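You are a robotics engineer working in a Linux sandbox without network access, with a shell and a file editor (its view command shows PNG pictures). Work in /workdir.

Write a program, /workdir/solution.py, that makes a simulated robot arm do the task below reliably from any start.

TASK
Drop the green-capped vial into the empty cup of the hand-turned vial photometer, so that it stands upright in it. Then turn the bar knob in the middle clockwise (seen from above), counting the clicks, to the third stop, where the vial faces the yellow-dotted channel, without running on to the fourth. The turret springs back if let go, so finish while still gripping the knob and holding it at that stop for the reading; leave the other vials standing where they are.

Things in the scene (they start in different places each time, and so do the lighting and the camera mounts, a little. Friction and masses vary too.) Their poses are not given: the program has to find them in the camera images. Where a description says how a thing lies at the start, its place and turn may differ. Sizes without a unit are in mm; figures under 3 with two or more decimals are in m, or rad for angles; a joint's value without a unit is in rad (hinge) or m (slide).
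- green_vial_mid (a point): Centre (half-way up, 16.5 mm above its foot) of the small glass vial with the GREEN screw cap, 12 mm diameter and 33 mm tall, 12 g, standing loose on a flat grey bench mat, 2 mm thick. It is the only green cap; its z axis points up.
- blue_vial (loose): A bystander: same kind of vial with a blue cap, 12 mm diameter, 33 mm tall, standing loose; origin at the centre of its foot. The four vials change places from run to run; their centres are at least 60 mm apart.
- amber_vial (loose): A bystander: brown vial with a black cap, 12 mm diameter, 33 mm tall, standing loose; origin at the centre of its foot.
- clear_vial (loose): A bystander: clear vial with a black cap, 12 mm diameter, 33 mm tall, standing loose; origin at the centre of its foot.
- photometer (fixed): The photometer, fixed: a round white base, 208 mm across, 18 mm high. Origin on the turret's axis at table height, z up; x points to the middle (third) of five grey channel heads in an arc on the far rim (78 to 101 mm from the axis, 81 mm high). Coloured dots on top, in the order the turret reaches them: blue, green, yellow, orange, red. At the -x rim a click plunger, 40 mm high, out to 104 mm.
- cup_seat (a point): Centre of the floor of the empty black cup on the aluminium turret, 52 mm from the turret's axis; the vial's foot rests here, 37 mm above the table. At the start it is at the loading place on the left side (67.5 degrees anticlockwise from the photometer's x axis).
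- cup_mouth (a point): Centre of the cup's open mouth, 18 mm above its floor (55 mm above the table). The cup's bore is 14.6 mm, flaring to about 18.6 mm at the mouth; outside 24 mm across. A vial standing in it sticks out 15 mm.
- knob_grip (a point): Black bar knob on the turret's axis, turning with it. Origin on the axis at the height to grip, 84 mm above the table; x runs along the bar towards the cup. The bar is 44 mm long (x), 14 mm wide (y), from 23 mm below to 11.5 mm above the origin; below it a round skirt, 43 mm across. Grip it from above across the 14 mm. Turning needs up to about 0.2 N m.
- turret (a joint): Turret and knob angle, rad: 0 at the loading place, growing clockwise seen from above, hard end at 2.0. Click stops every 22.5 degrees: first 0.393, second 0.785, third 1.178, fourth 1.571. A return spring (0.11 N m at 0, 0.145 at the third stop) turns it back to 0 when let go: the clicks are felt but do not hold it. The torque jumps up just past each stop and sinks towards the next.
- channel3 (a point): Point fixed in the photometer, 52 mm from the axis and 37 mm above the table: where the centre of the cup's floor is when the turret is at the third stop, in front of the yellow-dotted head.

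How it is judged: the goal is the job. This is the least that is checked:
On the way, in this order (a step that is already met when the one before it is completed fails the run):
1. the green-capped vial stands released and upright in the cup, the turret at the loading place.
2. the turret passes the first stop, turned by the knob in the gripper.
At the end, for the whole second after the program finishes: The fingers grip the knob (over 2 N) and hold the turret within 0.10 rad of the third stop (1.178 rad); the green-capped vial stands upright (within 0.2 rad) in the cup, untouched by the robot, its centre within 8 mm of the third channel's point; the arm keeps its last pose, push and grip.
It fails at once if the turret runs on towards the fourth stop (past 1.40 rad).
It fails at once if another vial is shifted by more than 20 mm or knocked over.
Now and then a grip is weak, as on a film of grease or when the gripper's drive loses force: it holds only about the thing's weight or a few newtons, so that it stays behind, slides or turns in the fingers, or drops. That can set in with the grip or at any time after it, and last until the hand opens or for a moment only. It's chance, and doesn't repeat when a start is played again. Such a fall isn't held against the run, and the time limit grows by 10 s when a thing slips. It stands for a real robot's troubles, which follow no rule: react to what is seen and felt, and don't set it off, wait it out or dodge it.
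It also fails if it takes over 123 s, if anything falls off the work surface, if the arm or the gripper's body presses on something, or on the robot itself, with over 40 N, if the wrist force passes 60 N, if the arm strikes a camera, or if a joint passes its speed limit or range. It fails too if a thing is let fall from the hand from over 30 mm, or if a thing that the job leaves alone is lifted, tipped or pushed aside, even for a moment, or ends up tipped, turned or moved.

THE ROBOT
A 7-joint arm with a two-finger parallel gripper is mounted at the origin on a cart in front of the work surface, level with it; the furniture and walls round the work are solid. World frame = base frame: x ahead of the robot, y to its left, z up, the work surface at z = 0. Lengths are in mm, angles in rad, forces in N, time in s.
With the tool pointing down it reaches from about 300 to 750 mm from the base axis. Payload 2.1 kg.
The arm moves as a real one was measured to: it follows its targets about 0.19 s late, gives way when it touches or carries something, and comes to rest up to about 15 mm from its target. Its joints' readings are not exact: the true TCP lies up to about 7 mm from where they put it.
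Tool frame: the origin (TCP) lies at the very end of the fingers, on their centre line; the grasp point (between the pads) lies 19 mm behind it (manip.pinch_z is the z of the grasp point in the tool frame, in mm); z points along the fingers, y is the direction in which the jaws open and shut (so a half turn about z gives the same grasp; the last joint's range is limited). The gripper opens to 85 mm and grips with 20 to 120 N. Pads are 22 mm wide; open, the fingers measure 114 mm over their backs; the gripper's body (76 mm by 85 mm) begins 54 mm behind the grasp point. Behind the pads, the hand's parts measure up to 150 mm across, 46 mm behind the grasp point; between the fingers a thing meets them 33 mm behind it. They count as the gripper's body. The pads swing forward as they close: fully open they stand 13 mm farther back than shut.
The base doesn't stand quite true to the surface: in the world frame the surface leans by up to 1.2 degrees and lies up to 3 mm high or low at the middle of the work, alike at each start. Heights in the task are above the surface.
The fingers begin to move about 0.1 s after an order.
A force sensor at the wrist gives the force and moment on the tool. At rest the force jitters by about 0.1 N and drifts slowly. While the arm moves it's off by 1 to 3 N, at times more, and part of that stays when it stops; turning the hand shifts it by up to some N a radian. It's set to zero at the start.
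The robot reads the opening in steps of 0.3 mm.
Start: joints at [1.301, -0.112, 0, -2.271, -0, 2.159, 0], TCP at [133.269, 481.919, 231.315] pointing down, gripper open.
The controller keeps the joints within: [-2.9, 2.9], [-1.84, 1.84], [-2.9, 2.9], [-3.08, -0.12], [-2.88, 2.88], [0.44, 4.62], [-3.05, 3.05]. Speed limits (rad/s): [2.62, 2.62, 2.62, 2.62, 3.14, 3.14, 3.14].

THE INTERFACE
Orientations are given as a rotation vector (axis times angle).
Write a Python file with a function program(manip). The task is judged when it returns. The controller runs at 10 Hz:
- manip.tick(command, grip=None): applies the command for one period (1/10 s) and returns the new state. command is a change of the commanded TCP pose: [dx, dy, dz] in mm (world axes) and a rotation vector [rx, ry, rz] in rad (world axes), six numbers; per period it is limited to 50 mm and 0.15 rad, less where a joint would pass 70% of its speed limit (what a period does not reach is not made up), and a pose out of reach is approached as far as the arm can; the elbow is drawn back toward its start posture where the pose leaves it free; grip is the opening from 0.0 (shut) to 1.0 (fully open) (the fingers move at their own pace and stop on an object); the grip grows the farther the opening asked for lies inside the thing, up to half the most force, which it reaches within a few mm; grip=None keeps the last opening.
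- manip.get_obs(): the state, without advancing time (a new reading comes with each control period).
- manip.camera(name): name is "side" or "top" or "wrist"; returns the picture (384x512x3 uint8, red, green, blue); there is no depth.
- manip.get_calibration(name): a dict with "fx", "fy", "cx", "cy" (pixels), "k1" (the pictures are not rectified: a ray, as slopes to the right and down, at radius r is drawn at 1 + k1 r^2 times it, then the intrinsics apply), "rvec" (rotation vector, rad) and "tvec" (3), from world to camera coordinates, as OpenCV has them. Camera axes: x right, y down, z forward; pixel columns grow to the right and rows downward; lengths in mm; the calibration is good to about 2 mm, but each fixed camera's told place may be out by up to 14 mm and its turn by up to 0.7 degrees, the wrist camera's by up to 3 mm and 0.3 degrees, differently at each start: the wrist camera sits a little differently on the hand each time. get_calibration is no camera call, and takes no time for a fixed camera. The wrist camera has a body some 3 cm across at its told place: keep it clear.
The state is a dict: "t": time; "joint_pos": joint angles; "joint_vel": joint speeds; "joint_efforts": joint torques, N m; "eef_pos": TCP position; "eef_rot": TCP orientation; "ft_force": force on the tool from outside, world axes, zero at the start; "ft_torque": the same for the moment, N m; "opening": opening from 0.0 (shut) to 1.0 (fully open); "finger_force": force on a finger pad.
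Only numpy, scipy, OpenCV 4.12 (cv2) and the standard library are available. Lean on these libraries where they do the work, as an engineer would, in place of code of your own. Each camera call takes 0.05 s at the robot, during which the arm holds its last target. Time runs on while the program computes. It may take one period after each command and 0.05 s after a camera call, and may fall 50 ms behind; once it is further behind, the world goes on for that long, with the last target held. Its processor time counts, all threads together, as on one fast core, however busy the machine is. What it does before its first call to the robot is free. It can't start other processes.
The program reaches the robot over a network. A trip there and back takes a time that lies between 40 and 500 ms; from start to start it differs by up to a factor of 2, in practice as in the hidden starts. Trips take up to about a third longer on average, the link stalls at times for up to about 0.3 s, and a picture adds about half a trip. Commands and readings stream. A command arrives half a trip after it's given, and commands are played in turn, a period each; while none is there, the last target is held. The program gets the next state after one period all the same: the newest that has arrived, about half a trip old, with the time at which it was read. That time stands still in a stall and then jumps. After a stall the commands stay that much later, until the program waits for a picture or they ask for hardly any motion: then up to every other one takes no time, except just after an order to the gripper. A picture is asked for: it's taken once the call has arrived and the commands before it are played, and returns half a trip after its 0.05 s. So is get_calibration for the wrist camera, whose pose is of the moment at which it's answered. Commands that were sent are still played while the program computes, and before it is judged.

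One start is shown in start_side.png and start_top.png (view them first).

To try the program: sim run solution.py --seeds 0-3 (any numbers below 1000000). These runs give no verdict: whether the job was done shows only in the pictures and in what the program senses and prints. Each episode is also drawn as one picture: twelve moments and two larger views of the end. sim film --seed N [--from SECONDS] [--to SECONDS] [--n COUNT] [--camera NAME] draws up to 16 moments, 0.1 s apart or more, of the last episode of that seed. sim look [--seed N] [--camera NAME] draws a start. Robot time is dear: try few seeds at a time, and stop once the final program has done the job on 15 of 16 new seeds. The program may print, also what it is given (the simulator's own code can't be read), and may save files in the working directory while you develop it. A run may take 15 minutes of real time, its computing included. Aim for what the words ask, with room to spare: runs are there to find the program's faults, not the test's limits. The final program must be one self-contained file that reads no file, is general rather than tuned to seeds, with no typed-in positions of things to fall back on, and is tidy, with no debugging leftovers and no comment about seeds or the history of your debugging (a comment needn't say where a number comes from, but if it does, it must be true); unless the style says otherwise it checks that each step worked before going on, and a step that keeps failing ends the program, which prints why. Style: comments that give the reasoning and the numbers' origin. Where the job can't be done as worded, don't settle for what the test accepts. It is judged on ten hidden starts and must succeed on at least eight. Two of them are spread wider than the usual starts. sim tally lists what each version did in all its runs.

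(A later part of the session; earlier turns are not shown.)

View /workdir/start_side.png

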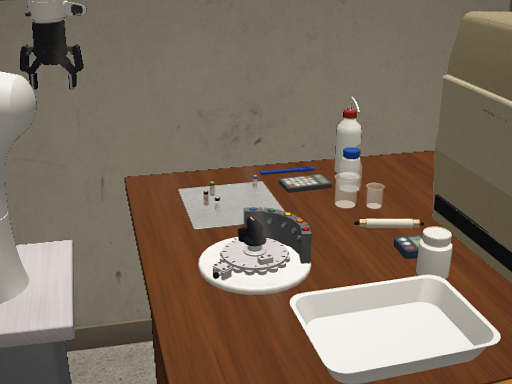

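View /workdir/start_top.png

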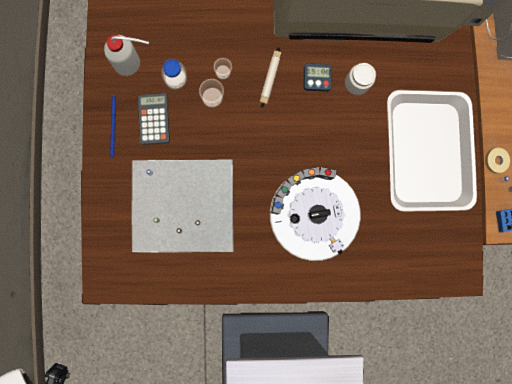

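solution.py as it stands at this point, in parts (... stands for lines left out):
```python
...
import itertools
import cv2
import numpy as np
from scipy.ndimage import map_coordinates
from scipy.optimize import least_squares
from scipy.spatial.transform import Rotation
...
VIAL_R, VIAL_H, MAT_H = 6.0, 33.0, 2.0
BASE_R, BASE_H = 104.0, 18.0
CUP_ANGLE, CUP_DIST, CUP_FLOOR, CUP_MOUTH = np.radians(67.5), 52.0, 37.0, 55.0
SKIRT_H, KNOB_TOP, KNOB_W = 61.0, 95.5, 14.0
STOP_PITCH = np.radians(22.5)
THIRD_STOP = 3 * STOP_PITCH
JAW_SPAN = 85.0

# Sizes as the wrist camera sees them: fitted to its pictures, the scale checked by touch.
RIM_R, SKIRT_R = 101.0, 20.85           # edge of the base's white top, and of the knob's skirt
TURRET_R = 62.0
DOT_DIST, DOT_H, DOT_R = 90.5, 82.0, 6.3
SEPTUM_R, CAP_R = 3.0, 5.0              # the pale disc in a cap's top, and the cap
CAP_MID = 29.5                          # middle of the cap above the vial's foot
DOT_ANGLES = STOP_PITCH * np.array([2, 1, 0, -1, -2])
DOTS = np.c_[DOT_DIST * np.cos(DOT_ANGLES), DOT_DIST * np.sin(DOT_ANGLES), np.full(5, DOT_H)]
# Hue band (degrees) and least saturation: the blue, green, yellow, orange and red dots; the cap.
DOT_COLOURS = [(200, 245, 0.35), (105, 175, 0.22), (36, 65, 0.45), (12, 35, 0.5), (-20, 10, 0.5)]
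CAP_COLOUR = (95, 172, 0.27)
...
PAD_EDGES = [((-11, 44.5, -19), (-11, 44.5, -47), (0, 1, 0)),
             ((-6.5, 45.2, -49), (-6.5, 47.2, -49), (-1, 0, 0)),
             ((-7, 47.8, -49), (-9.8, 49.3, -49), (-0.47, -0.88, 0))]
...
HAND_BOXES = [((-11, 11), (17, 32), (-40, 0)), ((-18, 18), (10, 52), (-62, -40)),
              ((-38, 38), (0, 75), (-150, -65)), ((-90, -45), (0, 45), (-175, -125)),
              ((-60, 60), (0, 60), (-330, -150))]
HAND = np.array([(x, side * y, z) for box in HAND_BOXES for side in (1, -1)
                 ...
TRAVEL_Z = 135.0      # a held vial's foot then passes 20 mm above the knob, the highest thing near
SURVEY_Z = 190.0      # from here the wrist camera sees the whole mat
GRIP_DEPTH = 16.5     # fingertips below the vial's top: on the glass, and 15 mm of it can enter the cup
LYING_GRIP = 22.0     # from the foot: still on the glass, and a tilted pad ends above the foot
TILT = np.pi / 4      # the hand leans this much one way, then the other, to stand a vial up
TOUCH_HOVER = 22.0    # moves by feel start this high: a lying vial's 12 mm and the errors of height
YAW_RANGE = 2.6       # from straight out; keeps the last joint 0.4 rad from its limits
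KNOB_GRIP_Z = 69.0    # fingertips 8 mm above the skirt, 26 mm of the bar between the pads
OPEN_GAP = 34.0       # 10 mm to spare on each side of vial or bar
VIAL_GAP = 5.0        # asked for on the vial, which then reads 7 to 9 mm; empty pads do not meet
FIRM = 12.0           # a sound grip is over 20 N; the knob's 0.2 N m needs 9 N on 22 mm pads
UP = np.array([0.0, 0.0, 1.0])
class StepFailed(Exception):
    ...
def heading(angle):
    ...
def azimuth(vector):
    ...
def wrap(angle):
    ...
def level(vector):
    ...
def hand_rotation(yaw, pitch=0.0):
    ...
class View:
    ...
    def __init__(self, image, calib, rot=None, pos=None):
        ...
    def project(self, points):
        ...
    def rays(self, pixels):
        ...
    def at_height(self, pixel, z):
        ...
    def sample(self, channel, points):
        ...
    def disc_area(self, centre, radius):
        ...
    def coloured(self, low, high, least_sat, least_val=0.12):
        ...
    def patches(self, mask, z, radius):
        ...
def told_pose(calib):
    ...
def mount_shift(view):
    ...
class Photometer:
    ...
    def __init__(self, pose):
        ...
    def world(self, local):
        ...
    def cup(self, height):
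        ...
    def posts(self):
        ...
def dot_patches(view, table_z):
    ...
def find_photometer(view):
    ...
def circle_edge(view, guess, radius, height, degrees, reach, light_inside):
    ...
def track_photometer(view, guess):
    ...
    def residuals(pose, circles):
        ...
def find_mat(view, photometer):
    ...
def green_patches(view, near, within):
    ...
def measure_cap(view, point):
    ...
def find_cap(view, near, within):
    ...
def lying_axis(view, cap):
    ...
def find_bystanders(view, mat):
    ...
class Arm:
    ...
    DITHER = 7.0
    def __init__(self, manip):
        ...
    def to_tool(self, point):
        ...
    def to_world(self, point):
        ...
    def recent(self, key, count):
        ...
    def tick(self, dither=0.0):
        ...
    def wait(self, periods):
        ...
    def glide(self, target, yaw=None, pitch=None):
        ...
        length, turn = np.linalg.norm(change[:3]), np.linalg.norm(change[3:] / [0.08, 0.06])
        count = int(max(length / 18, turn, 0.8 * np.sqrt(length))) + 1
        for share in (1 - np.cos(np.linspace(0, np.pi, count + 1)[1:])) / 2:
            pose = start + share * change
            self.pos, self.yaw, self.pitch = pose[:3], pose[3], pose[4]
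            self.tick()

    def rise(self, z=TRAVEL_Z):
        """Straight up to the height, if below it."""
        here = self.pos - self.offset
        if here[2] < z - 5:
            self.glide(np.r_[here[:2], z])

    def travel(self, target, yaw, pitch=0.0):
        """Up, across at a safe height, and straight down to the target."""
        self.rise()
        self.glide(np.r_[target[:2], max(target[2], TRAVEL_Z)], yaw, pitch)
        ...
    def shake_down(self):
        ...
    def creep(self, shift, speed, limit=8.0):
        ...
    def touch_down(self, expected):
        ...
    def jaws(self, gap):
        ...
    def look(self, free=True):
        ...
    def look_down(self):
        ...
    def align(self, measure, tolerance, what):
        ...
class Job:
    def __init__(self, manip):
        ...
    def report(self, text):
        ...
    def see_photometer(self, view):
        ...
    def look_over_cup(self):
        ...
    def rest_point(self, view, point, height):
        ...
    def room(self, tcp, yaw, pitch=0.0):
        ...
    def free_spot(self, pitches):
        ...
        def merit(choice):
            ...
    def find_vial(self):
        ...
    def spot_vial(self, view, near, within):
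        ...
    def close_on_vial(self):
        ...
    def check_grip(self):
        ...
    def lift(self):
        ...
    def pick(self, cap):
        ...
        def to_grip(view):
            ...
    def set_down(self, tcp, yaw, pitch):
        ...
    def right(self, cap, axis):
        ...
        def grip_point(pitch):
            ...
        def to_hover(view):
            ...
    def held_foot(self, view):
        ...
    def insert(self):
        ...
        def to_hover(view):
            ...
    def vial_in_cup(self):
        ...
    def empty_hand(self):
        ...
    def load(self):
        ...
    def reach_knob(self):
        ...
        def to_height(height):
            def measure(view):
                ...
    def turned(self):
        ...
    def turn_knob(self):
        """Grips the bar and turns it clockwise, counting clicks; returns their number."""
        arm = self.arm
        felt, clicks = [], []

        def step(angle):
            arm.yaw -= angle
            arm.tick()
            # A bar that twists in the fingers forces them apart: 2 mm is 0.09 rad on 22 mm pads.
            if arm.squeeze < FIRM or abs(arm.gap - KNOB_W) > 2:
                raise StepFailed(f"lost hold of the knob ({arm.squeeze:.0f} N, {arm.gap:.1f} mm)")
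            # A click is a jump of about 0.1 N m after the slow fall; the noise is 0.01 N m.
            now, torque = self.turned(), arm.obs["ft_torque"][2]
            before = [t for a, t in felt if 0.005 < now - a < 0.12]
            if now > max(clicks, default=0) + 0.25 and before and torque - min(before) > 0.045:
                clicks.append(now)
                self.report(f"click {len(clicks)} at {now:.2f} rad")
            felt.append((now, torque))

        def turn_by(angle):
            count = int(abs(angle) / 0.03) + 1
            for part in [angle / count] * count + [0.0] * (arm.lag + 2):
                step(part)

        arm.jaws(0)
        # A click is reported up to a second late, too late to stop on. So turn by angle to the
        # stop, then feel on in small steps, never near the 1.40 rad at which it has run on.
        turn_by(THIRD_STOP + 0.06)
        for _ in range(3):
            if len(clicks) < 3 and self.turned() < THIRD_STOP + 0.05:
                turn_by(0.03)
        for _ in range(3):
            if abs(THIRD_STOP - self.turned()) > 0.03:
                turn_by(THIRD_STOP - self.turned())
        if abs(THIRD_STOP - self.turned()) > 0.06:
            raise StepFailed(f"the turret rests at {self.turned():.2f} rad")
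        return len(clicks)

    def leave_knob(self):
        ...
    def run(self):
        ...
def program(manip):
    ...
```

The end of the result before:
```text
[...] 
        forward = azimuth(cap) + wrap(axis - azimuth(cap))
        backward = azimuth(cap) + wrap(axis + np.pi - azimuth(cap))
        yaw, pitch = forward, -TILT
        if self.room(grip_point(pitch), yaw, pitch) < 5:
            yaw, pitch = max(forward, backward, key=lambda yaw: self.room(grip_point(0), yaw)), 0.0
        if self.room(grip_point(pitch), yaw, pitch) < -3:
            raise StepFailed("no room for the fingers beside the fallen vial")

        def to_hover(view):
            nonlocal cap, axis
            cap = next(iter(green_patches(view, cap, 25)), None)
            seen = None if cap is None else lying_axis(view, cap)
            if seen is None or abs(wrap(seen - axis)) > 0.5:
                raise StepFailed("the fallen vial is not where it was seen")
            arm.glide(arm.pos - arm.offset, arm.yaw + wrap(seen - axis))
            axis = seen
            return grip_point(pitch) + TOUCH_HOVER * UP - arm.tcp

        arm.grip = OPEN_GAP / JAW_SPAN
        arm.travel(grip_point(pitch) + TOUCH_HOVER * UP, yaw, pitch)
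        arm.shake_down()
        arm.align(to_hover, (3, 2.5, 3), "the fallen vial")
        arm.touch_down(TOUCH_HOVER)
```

```bash
cd /workdir; python3 - <<'E'
s=open('src.py').read()
def rep(a,b):
    global s
    assert s.count(a)==1,a
    s=s.replace(a,b)
rep('''            arm.yaw -= angle
''','''            # Whatever late readings say, the command stays well short of running on (1.40 rad).
            arm.yaw = max(arm.yaw - angle, self.photometer.cup_yaw - THIRD_STOP - 0.14)
''')
rep('''then feel on in small steps, never near the 1.40 rad at which it has run on.''','''then feel on in small steps. The wrist gives way by about 0.04 rad.''')
rep("# Sizes as the wrist camera sees them: fitted to its pictures, the scale checked by touch.","# Sizes measured in wrist camera pictures; the scale of rim, dots and septum was checked by touch.")
rep("TURRET_R = 62.0\n","TURRET_R = 62.0                         # the notched aluminium disc\n")
rep("DOT_DIST, DOT_H, DOT_R = 90.5, 82.0, 6.3\n","DOT_DIST, DOT_H, DOT_R = 90.5, 82.0, 6.3  # the dots: from the axis, height, radius\n")
rep('''    def rise(self, z=TRAVEL_Z):
        """Straight up to the height, if below it."""
        here = self.pos - self.offset
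        if here[2] < z - 5:
            self.glide(np.r_[here[:2], z])''','''    def rise(self):
        """Straight up to the travelling height, if below it."""
        here = self.pos - self.offset
        if here[2] < TRAVEL_Z - 5:
            self.glide(np.r_[here[:2], TRAVEL_Z])''')
open('src.py','w').write(s)
open('solution.py','w').write(''.join(l for l in s.splitlines(True) if not l.rstrip().endswith('# DEV')))
E
sed -n '/^    def held_foot/,$p' solution.py; sim run solution.py --seeds 1000-1007
```

```text
    def held_foot(self, view):
        """Where the foot of the vial in the hand is; this notices if it has slid or gone."""
        arm = self.arm
        cap = find_cap(view, arm.to_world(self.held_cap), 15)
        if cap is None or not arm.holding:
            raise StepFailed("the vial has slipped in the fingers")
        self.held_cap = arm.to_tool(cap)
        # When gripped it stood square to the table, as the photometer does.
        axis = (arm.tool * self.held_tool.inv()).apply(self.photometer.rot[:, 2])
        return cap - VIAL_H * axis

    def insert(self):
        """Lowers the held vial into the cup and lets go. The jaws open along the turret's rim,
        which keeps the fingers clear of the knob and the channel heads."""
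        arm = self.arm
        hover = CUP_MOUTH + 7

        def to_hover(view):
            self.see_photometer(view)
            return self.photometer.cup(hover) - self.held_foot(view)

        for _ in range(2):
            view = self.look_over_cup()
            self.check_grip()
            foot = self.held_foot(view)
            target = arm.tcp + self.photometer.cup(hover + 2) - foot
            # Sideways first: until then the hand may be above the knob or a head.
            arm.glide(np.r_[target[:2], arm.tcp[2]], self.photometer.cup_yaw)
            arm.glide(target)
            arm.shake_down()
            # The flared mouth takes the foot within 3.3 mm; the way down may use up half of that.
            rest = arm.align(to_hover, (1.2, 1.2, 3), "the cup")
            # Stop just short of the cup's floor, or of the fingertips reaching its mouth.
            foot_z = max(CUP_FLOOR + 0.5, CUP_MOUTH + 1.5 - (VIAL_H + self.held_cap[2]))
            arm.creep(rest + self.photometer.cup(foot_z) - self.photometer.cup(hover), 16)
            miss = self.held_foot(arm.look(free=False)) - self.photometer.cup(CUP_FLOOR)
            # Half-way down the 18 mm bore it can only drop the rest of the way.
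            if miss[2] < 10 and level(miss) < 5:
                arm.jaws(OPEN_GAP - 6)
                self.vial_place = self.photometer.cup(0)
                return
            self.report("the vial caught on the cup's rim")
        raise StepFailed("the vial does not go into the cup")

    def vial_in_cup(self):
        """Looks from above whether the cap is where that of a seated vial would be."""
        view = self.look_over_cup()
        seated = self.photometer.cup(CUP_FLOOR + VIAL_H)
        cap = find_cap(view, seated, 15)
        # On the rim it would be 18 mm higher, and so seem some 5 mm off.
        return cap is not None and level(view.at_height(view.project(cap), seated[2]) - seated) < 3.5

    def empty_hand(self):
        """After a mishap: puts a vial still held back where it came from, or notes where it was lost."""
        arm = self.arm
        arm.rise()
        arm.wait(3)
        if arm.holding:
            self.set_down(*self.taken_from)
        elif arm.gap < VIAL_GAP + 1:
            self.vial_place = next((obs["eef_pos"] for obs in reversed(arm.history)
                                    if obs["opening"] * JAW_SPAN > VIAL_GAP + 1), self.vial_place)
        arm.grip = OPEN_GAP / JAW_SPAN

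    def load(self):
        """Gets the vial into the cup, from wherever it stands or lies."""
        for _ in range(4):
            cap, axis = self.find_vial()
            self.vial_place = cap
            try:
                for _ in range(3):
                    if axis is not None:
                        self.report("the vial lies on its side")
                        cap, axis = self.right(cap, axis)
                if axis is not None:
                    raise StepFailed("no room to stand the vial up")
                if level(cap - self.photometer.cup(CUP_MOUTH)) > 8:
                    self.pick(cap)
                    self.report("vial lifted")
                    self.insert()
                if self.vial_in_cup():
                    self.report("the vial stands in the cup")
                    return
                raise StepFailed("the vial does not stand in the cup")
            except StepFailed as failure:
                self.report(failure)
                self.empty_hand()
        raise StepFailed("the vial could not be put into the cup")

    # ---- the knob

    def reach_knob(self):
        """Brings the open fingers down on both sides of the bar, the TCP on the turret's axis."""
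        arm = self.arm

        def to_height(height):
            def measure(view):
                self.see_photometer(view)
                return self.photometer.world(height * UP) - arm.tcp
            return measure

        hover = KNOB_TOP + 12
        arm.grip = OPEN_GAP / JAW_SPAN
        arm.travel(self.photometer.world(hover * UP), self.photometer.cup_yaw)
        arm.shake_down()
        rest = arm.align(to_height(hover), (4, 3, 6), "the knob")
        if not arm.creep(rest - (hover - KNOB_GRIP_Z) * UP, 40):
            raise StepFailed("the fingers met something on the way down to the knob")
        arm.align(to_height(KNOB_GRIP_Z), (2.5, 1.8, 3), "the knob")

    def turned(self):
        """The turret's angle, as long as the bar lies flat between the pads."""
        return wrap(self.photometer.cup_yaw - self.arm.read_yaw)

    def turn_knob(self):
        """Grips the bar and turns it clockwise, counting clicks; returns their number."""
        arm = self.arm
        felt, clicks = [], []

        def step(angle):
            # Whatever late readings say, the command stays well short of running on (1.40 rad).
            arm.yaw = max(arm.yaw - angle, self.photometer.cup_yaw - THIRD_STOP - 0.14)
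            arm.tick()
            # A bar that twists in the fingers forces them apart: 2 mm is 0.09 rad on 22 mm pads.
            if arm.squeeze < FIRM or abs(arm.gap - KNOB_W) > 2:
                raise StepFailed(f"lost hold of the knob ({arm.squeeze:.0f} N, {arm.gap:.1f} mm)")
            # A click is a jump of about 0.1 N m after the slow fall; the noise is 0.01 N m.
            now, torque = self.turned(), arm.obs["ft_torque"][2]
            before = [t for a, t in felt if 0.005 < now - a < 0.12]
            if now > max(clicks, default=0) + 0.25 and before and torque - min(before) > 0.045:
                clicks.append(now)
                self.report(f"click {len(clicks)} at {now:.2f} rad")
            felt.append((now, torque))

        def turn_by(angle):
            count = int(abs(angle) / 0.03) + 1
            for part in [angle / count] * count + [0.0] * (arm.lag + 2):
                step(part)

        arm.jaws(0)
        # A click is reported up to a second late, too late to stop on. So turn by angle to the
        # stop, then feel on in small steps. The wrist gives way by about 0.04 rad.
        turn_by(THIRD_STOP + 0.06)
        for _ in range(3):
            if len(clicks) < 3 and self.turned() < THIRD_STOP + 0.05:
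                turn_by(0.03)
        for _ in range(3):
            if abs(THIRD_STOP - self.turned()) > 0.03:
                turn_by(THIRD_STOP - self.turned())
        if abs(THIRD_STOP - self.turned()) > 0.06:
            raise StepFailed(f"the turret rests at {self.turned():.2f} rad")
        return len(clicks)

    def leave_knob(self):
        """Leads the turret back before letting go, so that the spring does not fling it."""
        self.arm.glide(self.arm.pos - self.arm.offset, self.photometer.cup_yaw)
        self.arm.wait(4)
        self.arm.jaws(OPEN_GAP)

    def run(self):
        self.load()
        for attempt in range(4):
            try:
                self.reach_knob()
                clicks = self.turn_knob()
                # Clicks and angle must agree. If they don't on a further try, the angle decides:
                # a stall in the readings can hide a click.
                if clicks != 3 and attempt == 0:
                    raise StepFailed(f"counted {clicks} clicks up to the third stop")
                self.report(f"holding the turret at {self.turned():.3f} rad after {clicks} clicks")
                return
            except StepFailed as failure:
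                self.report(failure)
                self.leave_knob()
            if not self.vial_in_cup():
                self.load()
        raise StepFailed("the knob could not be turned to the third stop")


def program(manip):
    try:
        Job(manip).run()
    except StepFailed as failure:
        print("Stopped:", failure)
seed 1000: ran (51.92 s, 0.07 s of it while the program computed)
  peaks (forces smoothed over 0.04 s; joint_speed as a share of its limit): {'wrist_N': 9.56, 'joint_speed': 0.32}
  printed:
      13.3 s  weak grip on the vial (3 N), gripping again
      16.0 s  weak grip on the vial (0 N), gripping again
      19.6 s  vial lifted
      34.3 s  the vial stands in the cup
      44.0 s  click 1 at 0.40 rad
      45.4 s  click 2 at 0.81 rad
      46.7 s  click 3 at 1.19 rad
      50.0 s  holding the turret at 1.182 rad after 3 clicks
seed 1001: ran (51.03 s, 0.06 s of it while the program computed)
  peaks (forces smoothed over 0.04 s; joint_speed as a share of its limit): {'wrist_N': 10.25, 'joint_speed': 0.19}
  printed:
      17.2 s  vial lifted
      31.4 s  the vial stands in the cup
      43.1 s  click 1 at 0.40 rad
      44.5 s  click 2 at 0.80 rad
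      45.8 s  click 3 at 1.18 rad
      49.1 s  holding the turret at 1.180 rad after 3 clicks
seed 1002: ran (47.0 s, 0.07 s of it while the program computed)
  peaks (forces smoothed over 0.04 s; joint_speed as a share of its limit): {'wrist_N': 10.45, 'joint_speed': 0.2}
  printed:
      15.5 s  vial lifted
      29.9 s  the vial stands in the cup
      39.5 s  click 1 at 0.42 rad
      40.8 s  click 2 at 0.80 rad
      42.2 s  click 3 at 1.20 rad
      45.2 s  holding the turret at 1.180 rad after 3 clicks
seed 1003: ran (47.08 s)
  peaks (forces smoothed over 0.04 s; joint_speed as a share of its limit): {'wrist_N': 9.41, 'joint_speed': 0.26}
  printed:
      14.3 s  vial lifted
      29.4 s  the vial stands in the cup
      39.2 s  click 1 at 0.41 rad
      40.6 s  click 2 at 0.81 rad
      41.9 s  click 3 at 1.19 rad
      45.2 s  holding the turret at 1.181 rad after 3 clicks
seed 1004: ran (44.95 s, 0.05 s of it while the program computed)
  peaks (forces smoothed over 0.04 s; joint_speed as a share of its limit): {'wrist_N': 9.68, 'joint_speed': 0.18}
  printed:
      13.0 s  vial lifted
      26.7 s  the vial stands in the cup
      37.7 s  click 1 at 0.42 rad
      39.0 s  click 2 at 0.79 rad
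      40.4 s  click 3 at 1.19 rad
      43.2 s  holding the turret at 1.180 rad after 3 clicks
seed 1005: ran (50.21 s, 0.05 s of it while the program computed)
  peaks (forces smoothed over 0.04 s; joint_speed as a share of its limit): {'wrist_N': 10.25, 'joint_speed': 0.17}
  printed:
      16.0 s  vial lifted
      32.7 s  the vial stands in the cup
      42.4 s  click 1 at 0.40 rad
      43.7 s  click 2 at 0.80 rad
      45.1 s  click 3 at 1.19 rad
      48.3 s  holding the turret at 1.180 rad after 3 clicks
seed 1006: ran (53.15 s, 0.06 s of it while the program computed)
  peaks (forces smoothed over 0.04 s; joint_speed as a share of its limit): {'wrist_N': 8.88, 'joint_speed': 0.17}
  printed:
      15.6 s  vial lifted
      33.9 s  the vial stands in the cup
      45.3 s  click 1 at 0.41 rad
      46.6 s  click 2 at 0.80 rad
      47.9 s  click 3 at 1.18 rad
      51.3 s  holding the turret at 1.179 rad after 3 clicks
seed 1007: ran (45.09 s, 0.05 s of it while the program computed)
  peaks (forces smoothed over 0.04 s; joint_speed as a share of its limit): {'wrist_N': 10.47, 'joint_speed': 0.29}
  printed:
      14.7 s  vial lifted
      28.2 s  the vial stands in the cup
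      39.0 s  click 1 at 0.39 rad
      40.4 s  click 2 at 0.81 rad
      41.7 s  click 3 at 1.18 rad
      43.4 s  holding the turret at 1.207 rad after 3 clicks
seed 1000 drawn, picture: /workdir/pics/film_29_1000.png
seed 1001 drawn, picture: /workdir/pics/film_29_1001.png
seed 1002 drawn, picture: /workdir/pics/film_29_1002.png
seed 1003 drawn, picture: /workdir/pics/film_29_1003.png
seed 1004 drawn, picture: /workdir/pics/film_29_1004.png
seed 1005 drawn, picture: /workdir/pics/film_29_1005.png
seed 1006 drawn, picture: /workdir/pics/film_29_1006.png
seed 1007 drawn, picture: /workdir/pics/film_29_1007.png
8 run
```

```bash
cd /workdir; sim run solution.py --seeds 1008-1015 | grep -v 'click [12]\|printed\|drawn'; python3 -c "
import cv2,glob,numpy as np
T=[]
for s in range(1000,1016):
    im=cv2.imread(glob.glob(f'pics/film_*_{s}.png')[0]); w=im[735:1065,150:450]; t=im[815:1035,760:1080]
    T.append(cv2.putText(np.hstack([cv2.resize(w,(240,264)),cv2.resize(t,(384,264))]),str(s),(3,18),0,.6,(0,255,255),2))
cv2.imwrite('m.png',np.vstack([np.hstack(T[i:i+3]+[T[0]*0]*(3-len(T[i:i+3]))) for i in range(0,16,3)]))"; sim tally | tail -8
```

View /workdir/m.png

```text
seed 1008: ran (51.58 s)
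  peaks (forces smoothed over 0.04 s; joint_speed as a share of its limit): {'wrist_N': 9.82, 'joint_speed': 0.19}
      16.3 s  vial lifted
      32.1 s  the vial stands in the cup
      46.4 s  click 3 at 1.19 rad
      49.7 s  holding the turret at 1.181 rad after 3 clicks
seed 1009: ran (48.4 s)
  peaks (forces smoothed over 0.04 s; joint_speed as a share of its limit): {'wrist_N': 10.34, 'joint_speed': 0.17}
      15.9 s  vial lifted
      31.0 s  the vial stands in the cup
      43.2 s  click 3 at 1.19 rad
      46.5 s  holding the turret at 1.179 rad after 3 clicks
seed 1010: ran (50.08 s, 0.16 s of it while the program computed)
  peaks (forces smoothed over 0.04 s; joint_speed as a share of its limit): {'wrist_N': 11.36, 'joint_speed': 0.32}
      15.1 s  vial lifted
      31.2 s  the vial stands in the cup
      45.2 s  click 3 at 1.19 rad
      48.2 s  holding the turret at 1.180 rad after 3 clicks
seed 1011: ran (42.25 s)
  peaks (forces smoothed over 0.04 s; joint_speed as a share of its limit): {'wrist_N': 9.15, 'joint_speed': 0.23}
      13.3 s  vial lifted
      27.5 s  the vial stands in the cup
      39.1 s  click 3 at 1.19 rad
      40.6 s  holding the turret at 1.207 rad after 3 clicks
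seed 1012: ran (42.75 s, 0.29 s of it while the program computed)
  peaks (forces smoothed over 0.04 s; joint_speed as a share of its limit): {'wrist_N': 11.32, 'joint_speed': 0.41}
      12.9 s  vial lifted
      27.1 s  the vial stands in the cup
      40.6 s  click 3 at 1.18 rad
      41.1 s  holding the turret at 1.208 rad after 3 clicks
seed 1013: ran (48.27 s)
  peaks (forces smoothed over 0.04 s; joint_speed as a share of its limit): {'wrist_N': 9.47, 'joint_speed': 0.17}
      14.0 s  vial lifted
      28.6 s  the vial stands in the cup
      43.1 s  click 3 at 1.19 rad
      46.4 s  holding the turret at 1.181 rad after 3 clicks
seed 1014: ran (47.02 s, 0.31 s of it while the program computed)
  peaks (forces smoothed over 0.04 s; joint_speed as a share of its limit): {'wrist_N': 10.53, 'joint_speed': 0.3}
      13.7 s  vial lifted
      28.1 s  the vial stands in the cup
      42.2 s  click 3 at 1.20 rad
      45.2 s  holding the turret at 1.180 rad after 3 clicks
seed 1015: ran (48.92 s, 0.05 s of it while the program computed)
  peaks (forces smoothed over 0.04 s; joint_speed as a share of its limit): {'wrist_N': 9.36, 'joint_speed': 0.17}
      17.0 s  vial lifted
      31.5 s  the vial stands in the cup
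      44.0 s  click 3 at 1.19 rad
      47.0 s  holding the turret at 1.181 rad after 3 clicks
8 run
version 6, dev.py: 4 runs, on seeds 4-7; peak wrist force 12 N, highest fall 1 mm, largest shift of a thing to be left alone 0 mm
version 7, p4.py: 2 runs, on seeds 8-9; peak wrist force 2 N, highest fall 93 mm, largest shift of a thing to be left alone 0 mm
version 8, dev.py: 2 runs, on seeds 8-9; peak wrist force 9 N, highest fall 95 mm, largest shift of a thing to be left alone 0 mm
version 9, dev.py: 2 runs, on seeds 10-11; peak wrist force 11 N, highest fall 83 mm, largest shift of a thing to be left alone 74 mm
version 10, dev.py: 2 runs, on seeds 12-13; peak wrist force 2 N, highest fall 69 mm, largest shift of a thing to be left alone 0 mm
version 11, dev.py: 2 runs, on seeds 34-35; peak wrist force 18 N, highest fall 1 mm, largest shift of a thing to be left alone 0 mm
version 12, dev.py: 1 runs, on seeds 26; peak wrist force 10 N, highest fall 1 mm, largest shift of a thing to be left alone 0 mm
version 13, solution.py as it stands: 16 runs, on seeds 1000-1015; peak wrist force 11 N, highest fall 1 mm, largest shift of a thing to be left alone 0 mm
```

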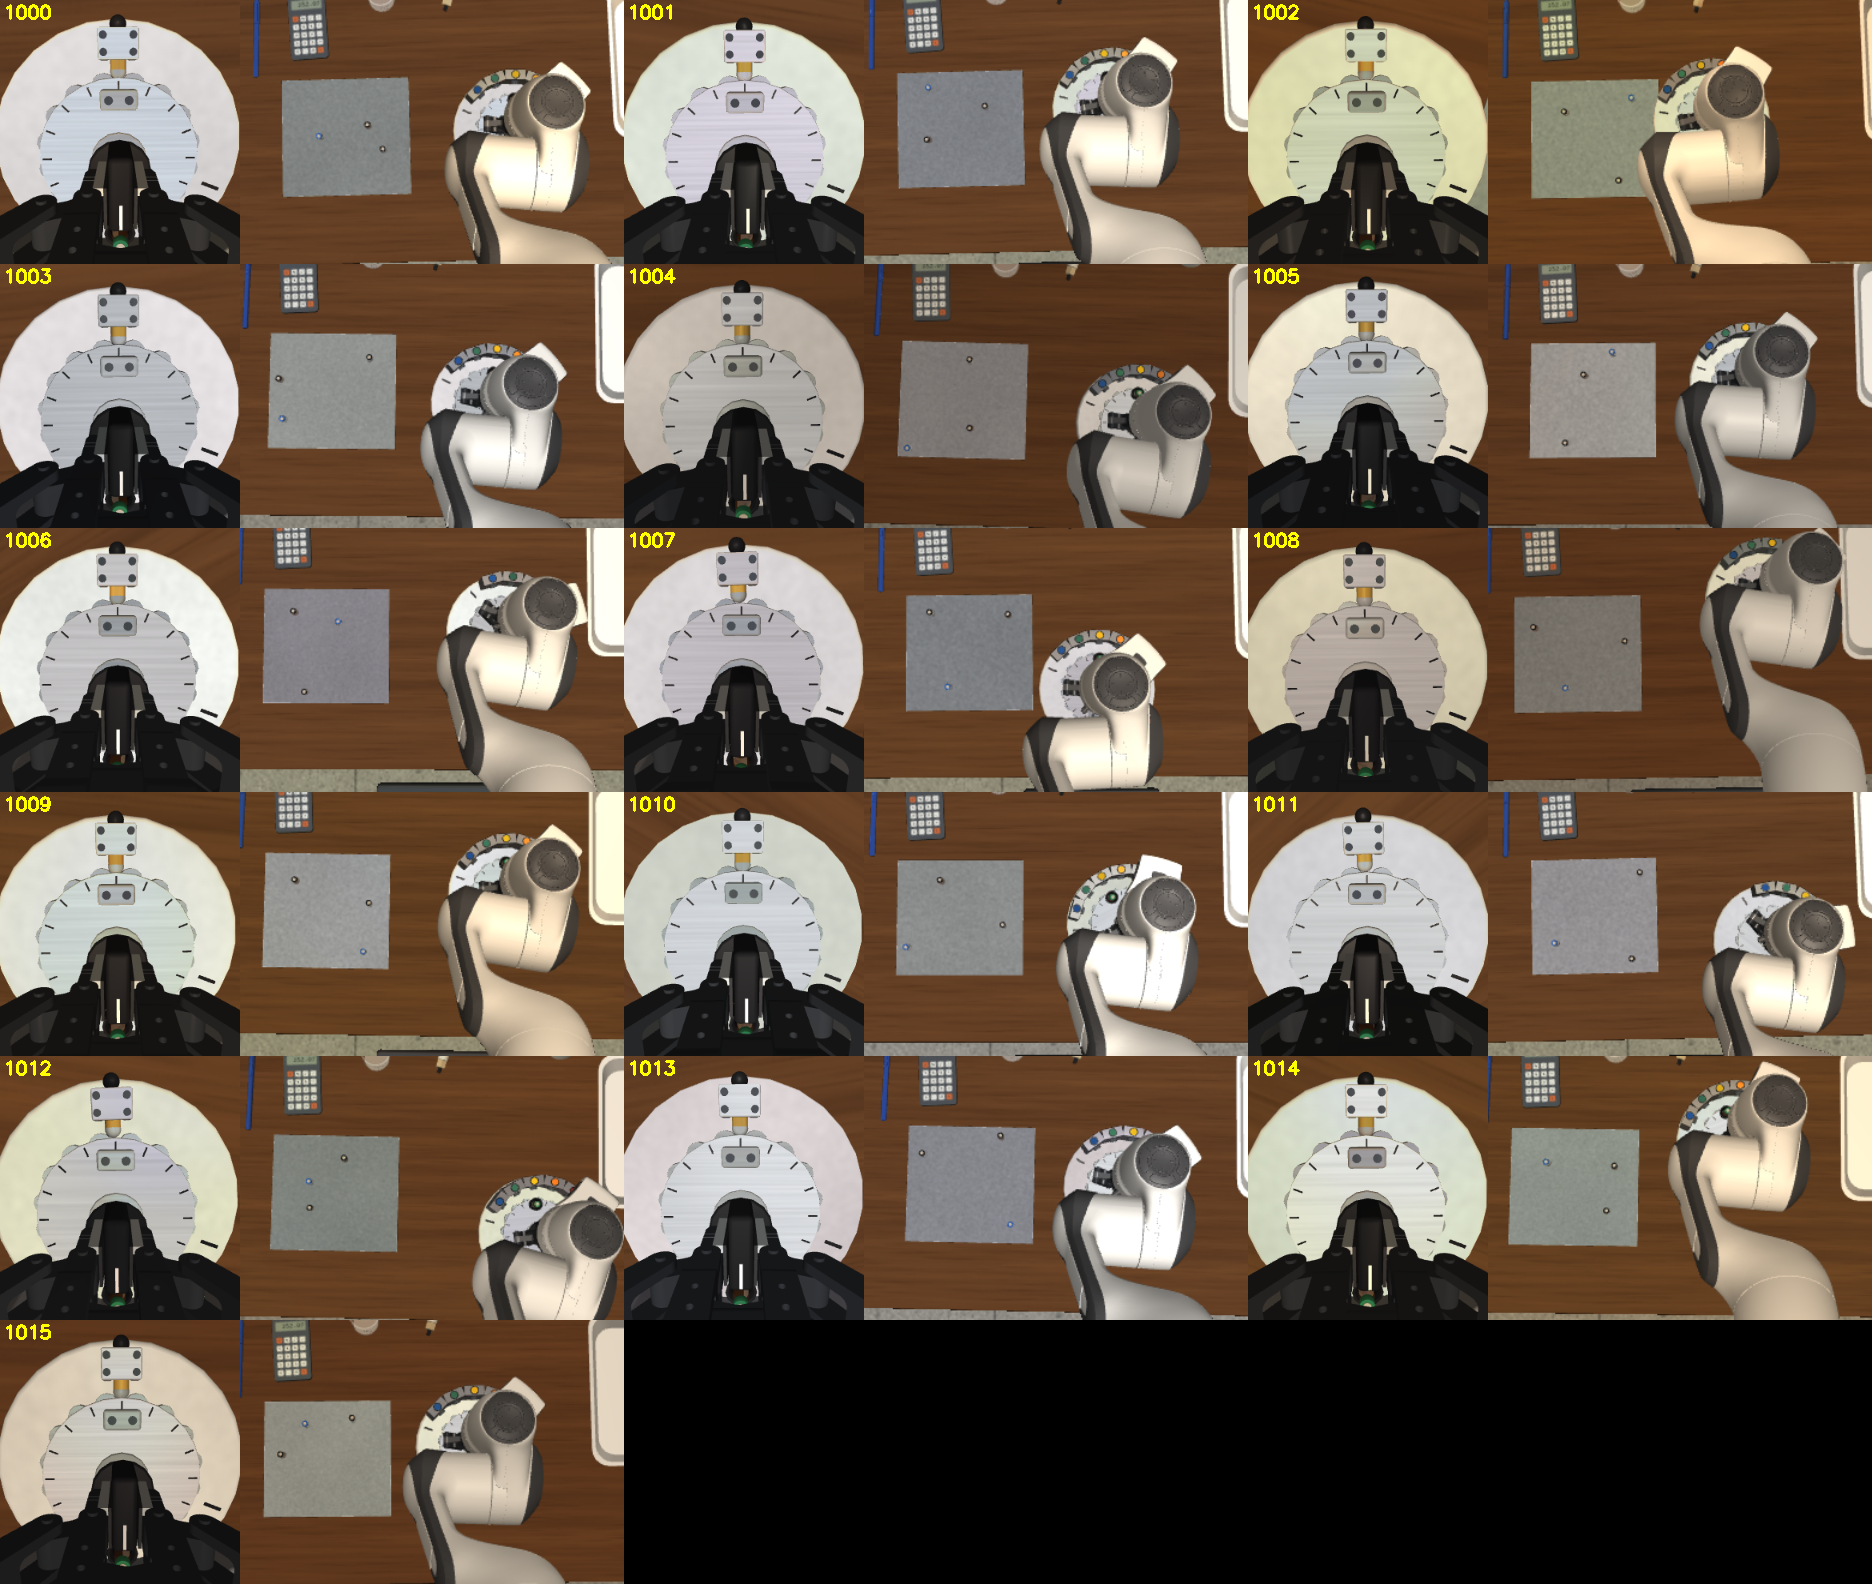

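```bash
cd /workdir; grep -n -i 'DEV\b\|seed\|open(\|print(' solution.py; wc -l solution.py; sed -n 1,62p solution.py
```

```text
522:        print(f"{self.arm.obs['t']:6.1f} s  {text}")
916:        print("Stopped:", failure)
916 solution.py
"""Puts the green-capped vial into the photometer's cup, then turns the knob to the third stop.

The top camera says roughly where things are (to some 25 mm). Everything finer is measured with
the wrist camera, relative to the hand and just before it is needed, so that the errors of the
joint readings drop out. Lengths are in mm, angles in rad, forces in N.
"""
import itertools

import cv2
import numpy as np
from scipy.ndimage import map_coordinates
from scipy.optimize import least_squares
from scipy.spatial.transform import Rotation

# From the task description; heights are above the table.
VIAL_R, VIAL_H, MAT_H = 6.0, 33.0, 2.0
BASE_R, BASE_H = 104.0, 18.0
CUP_ANGLE, CUP_DIST, CUP_FLOOR, CUP_MOUTH = np.radians(67.5), 52.0, 37.0, 55.0
SKIRT_H, KNOB_TOP, KNOB_W = 61.0, 95.5, 14.0
STOP_PITCH = np.radians(22.5)
THIRD_STOP = 3 * STOP_PITCH
JAW_SPAN = 85.0

# Sizes measured in wrist camera pictures; the scale of rim, dots and septum was checked by touch.
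RIM_R, SKIRT_R = 101.0, 20.85           # edge of the base's white top, and of the knob's skirt
TURRET_R = 62.0                         # the notched aluminium disc
DOT_DIST, DOT_H, DOT_R = 90.5, 82.0, 6.3  # the dots: from the axis, height, radius
SEPTUM_R, CAP_R = 3.0, 5.0              # the pale disc in a cap's top, and the cap
CAP_MID = 29.5                          # middle of the cap above the vial's foot
DOT_ANGLES = STOP_PITCH * np.array([2, 1, 0, -1, -2])
DOTS = np.c_[DOT_DIST * np.cos(DOT_ANGLES), DOT_DIST * np.sin(DOT_ANGLES), np.full(5, DOT_H)]
# Hue band (degrees) and least saturation: the blue, green, yellow, orange and red dots; the cap.
DOT_COLOURS = [(200, 245, 0.35), (105, 175, 0.22), (36, 65, 0.45), (12, 35, 0.5), (-20, 10, 0.5)]
CAP_COLOUR = (95, 172, 0.27)
# Light-on-black edges of a fully open finger in the tool frame: two ends, and the way to the light.
PAD_EDGES = [((-11, 44.5, -19), (-11, 44.5, -47), (0, 1, 0)),
             ((-6.5, 45.2, -49), (-6.5, 47.2, -49), (-1, 0, 0)),
             ((-7, 47.8, -49), (-9.8, 49.3, -49), (-0.47, -0.88, 0))]

# Room that the hand takes at OPEN_GAP, rounded up: boxes (x, y, z ranges) in the tool frame, each
# mirrored in y. Fingertip, knuckle, linkage and body, camera, wrist.
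HAND_BOXES = [((-11, 11), (17, 32), (-40, 0)), ((-18, 18), (10, 52), (-62, -40)),
              ((-38, 38), (0, 75), (-150, -65)), ((-90, -45), (0, 45), (-175, -125)),
              ((-60, 60), (0, 60), (-330, -150))]
HAND = np.array([(x, side * y, z) for box in HAND_BOXES for side in (1, -1)
                 for x, y, z in itertools.product(*(np.linspace(*span, 4) for span in box))])

TRAVEL_Z = 135.0      # a held vial's foot then passes 20 mm above the knob, the highest thing near
SURVEY_Z = 190.0      # from here the wrist camera sees the whole mat
GRIP_DEPTH = 16.5     # fingertips below the vial's top: on the glass, and 15 mm of it can enter the cup
LYING_GRIP = 22.0     # from the foot: still on the glass, and a tilted pad ends above the foot
TILT = np.pi / 4      # the hand leans this much one way, then the other, to stand a vial up
TOUCH_HOVER = 22.0    # moves by feel start this high: a lying vial's 12 mm and the errors of height
YAW_RANGE = 2.6       # from straight out; keeps the last joint 0.4 rad from its limits
KNOB_GRIP_Z = 69.0    # fingertips 8 mm above the skirt, 26 mm of the bar between the pads
OPEN_GAP = 34.0       # 10 mm to spare on each side of vial or bar
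VIAL_GAP = 5.0        # asked for on the vial, which then reads 7 to 9 mm; empty pads do not meet
FIRM = 12.0           # a sound grip is over 20 N; the knob's 0.2 N m needs 9 N on 22 mm pads
UP = np.array([0.0, 0.0, 1.0])


class StepFailed(Exception):
```

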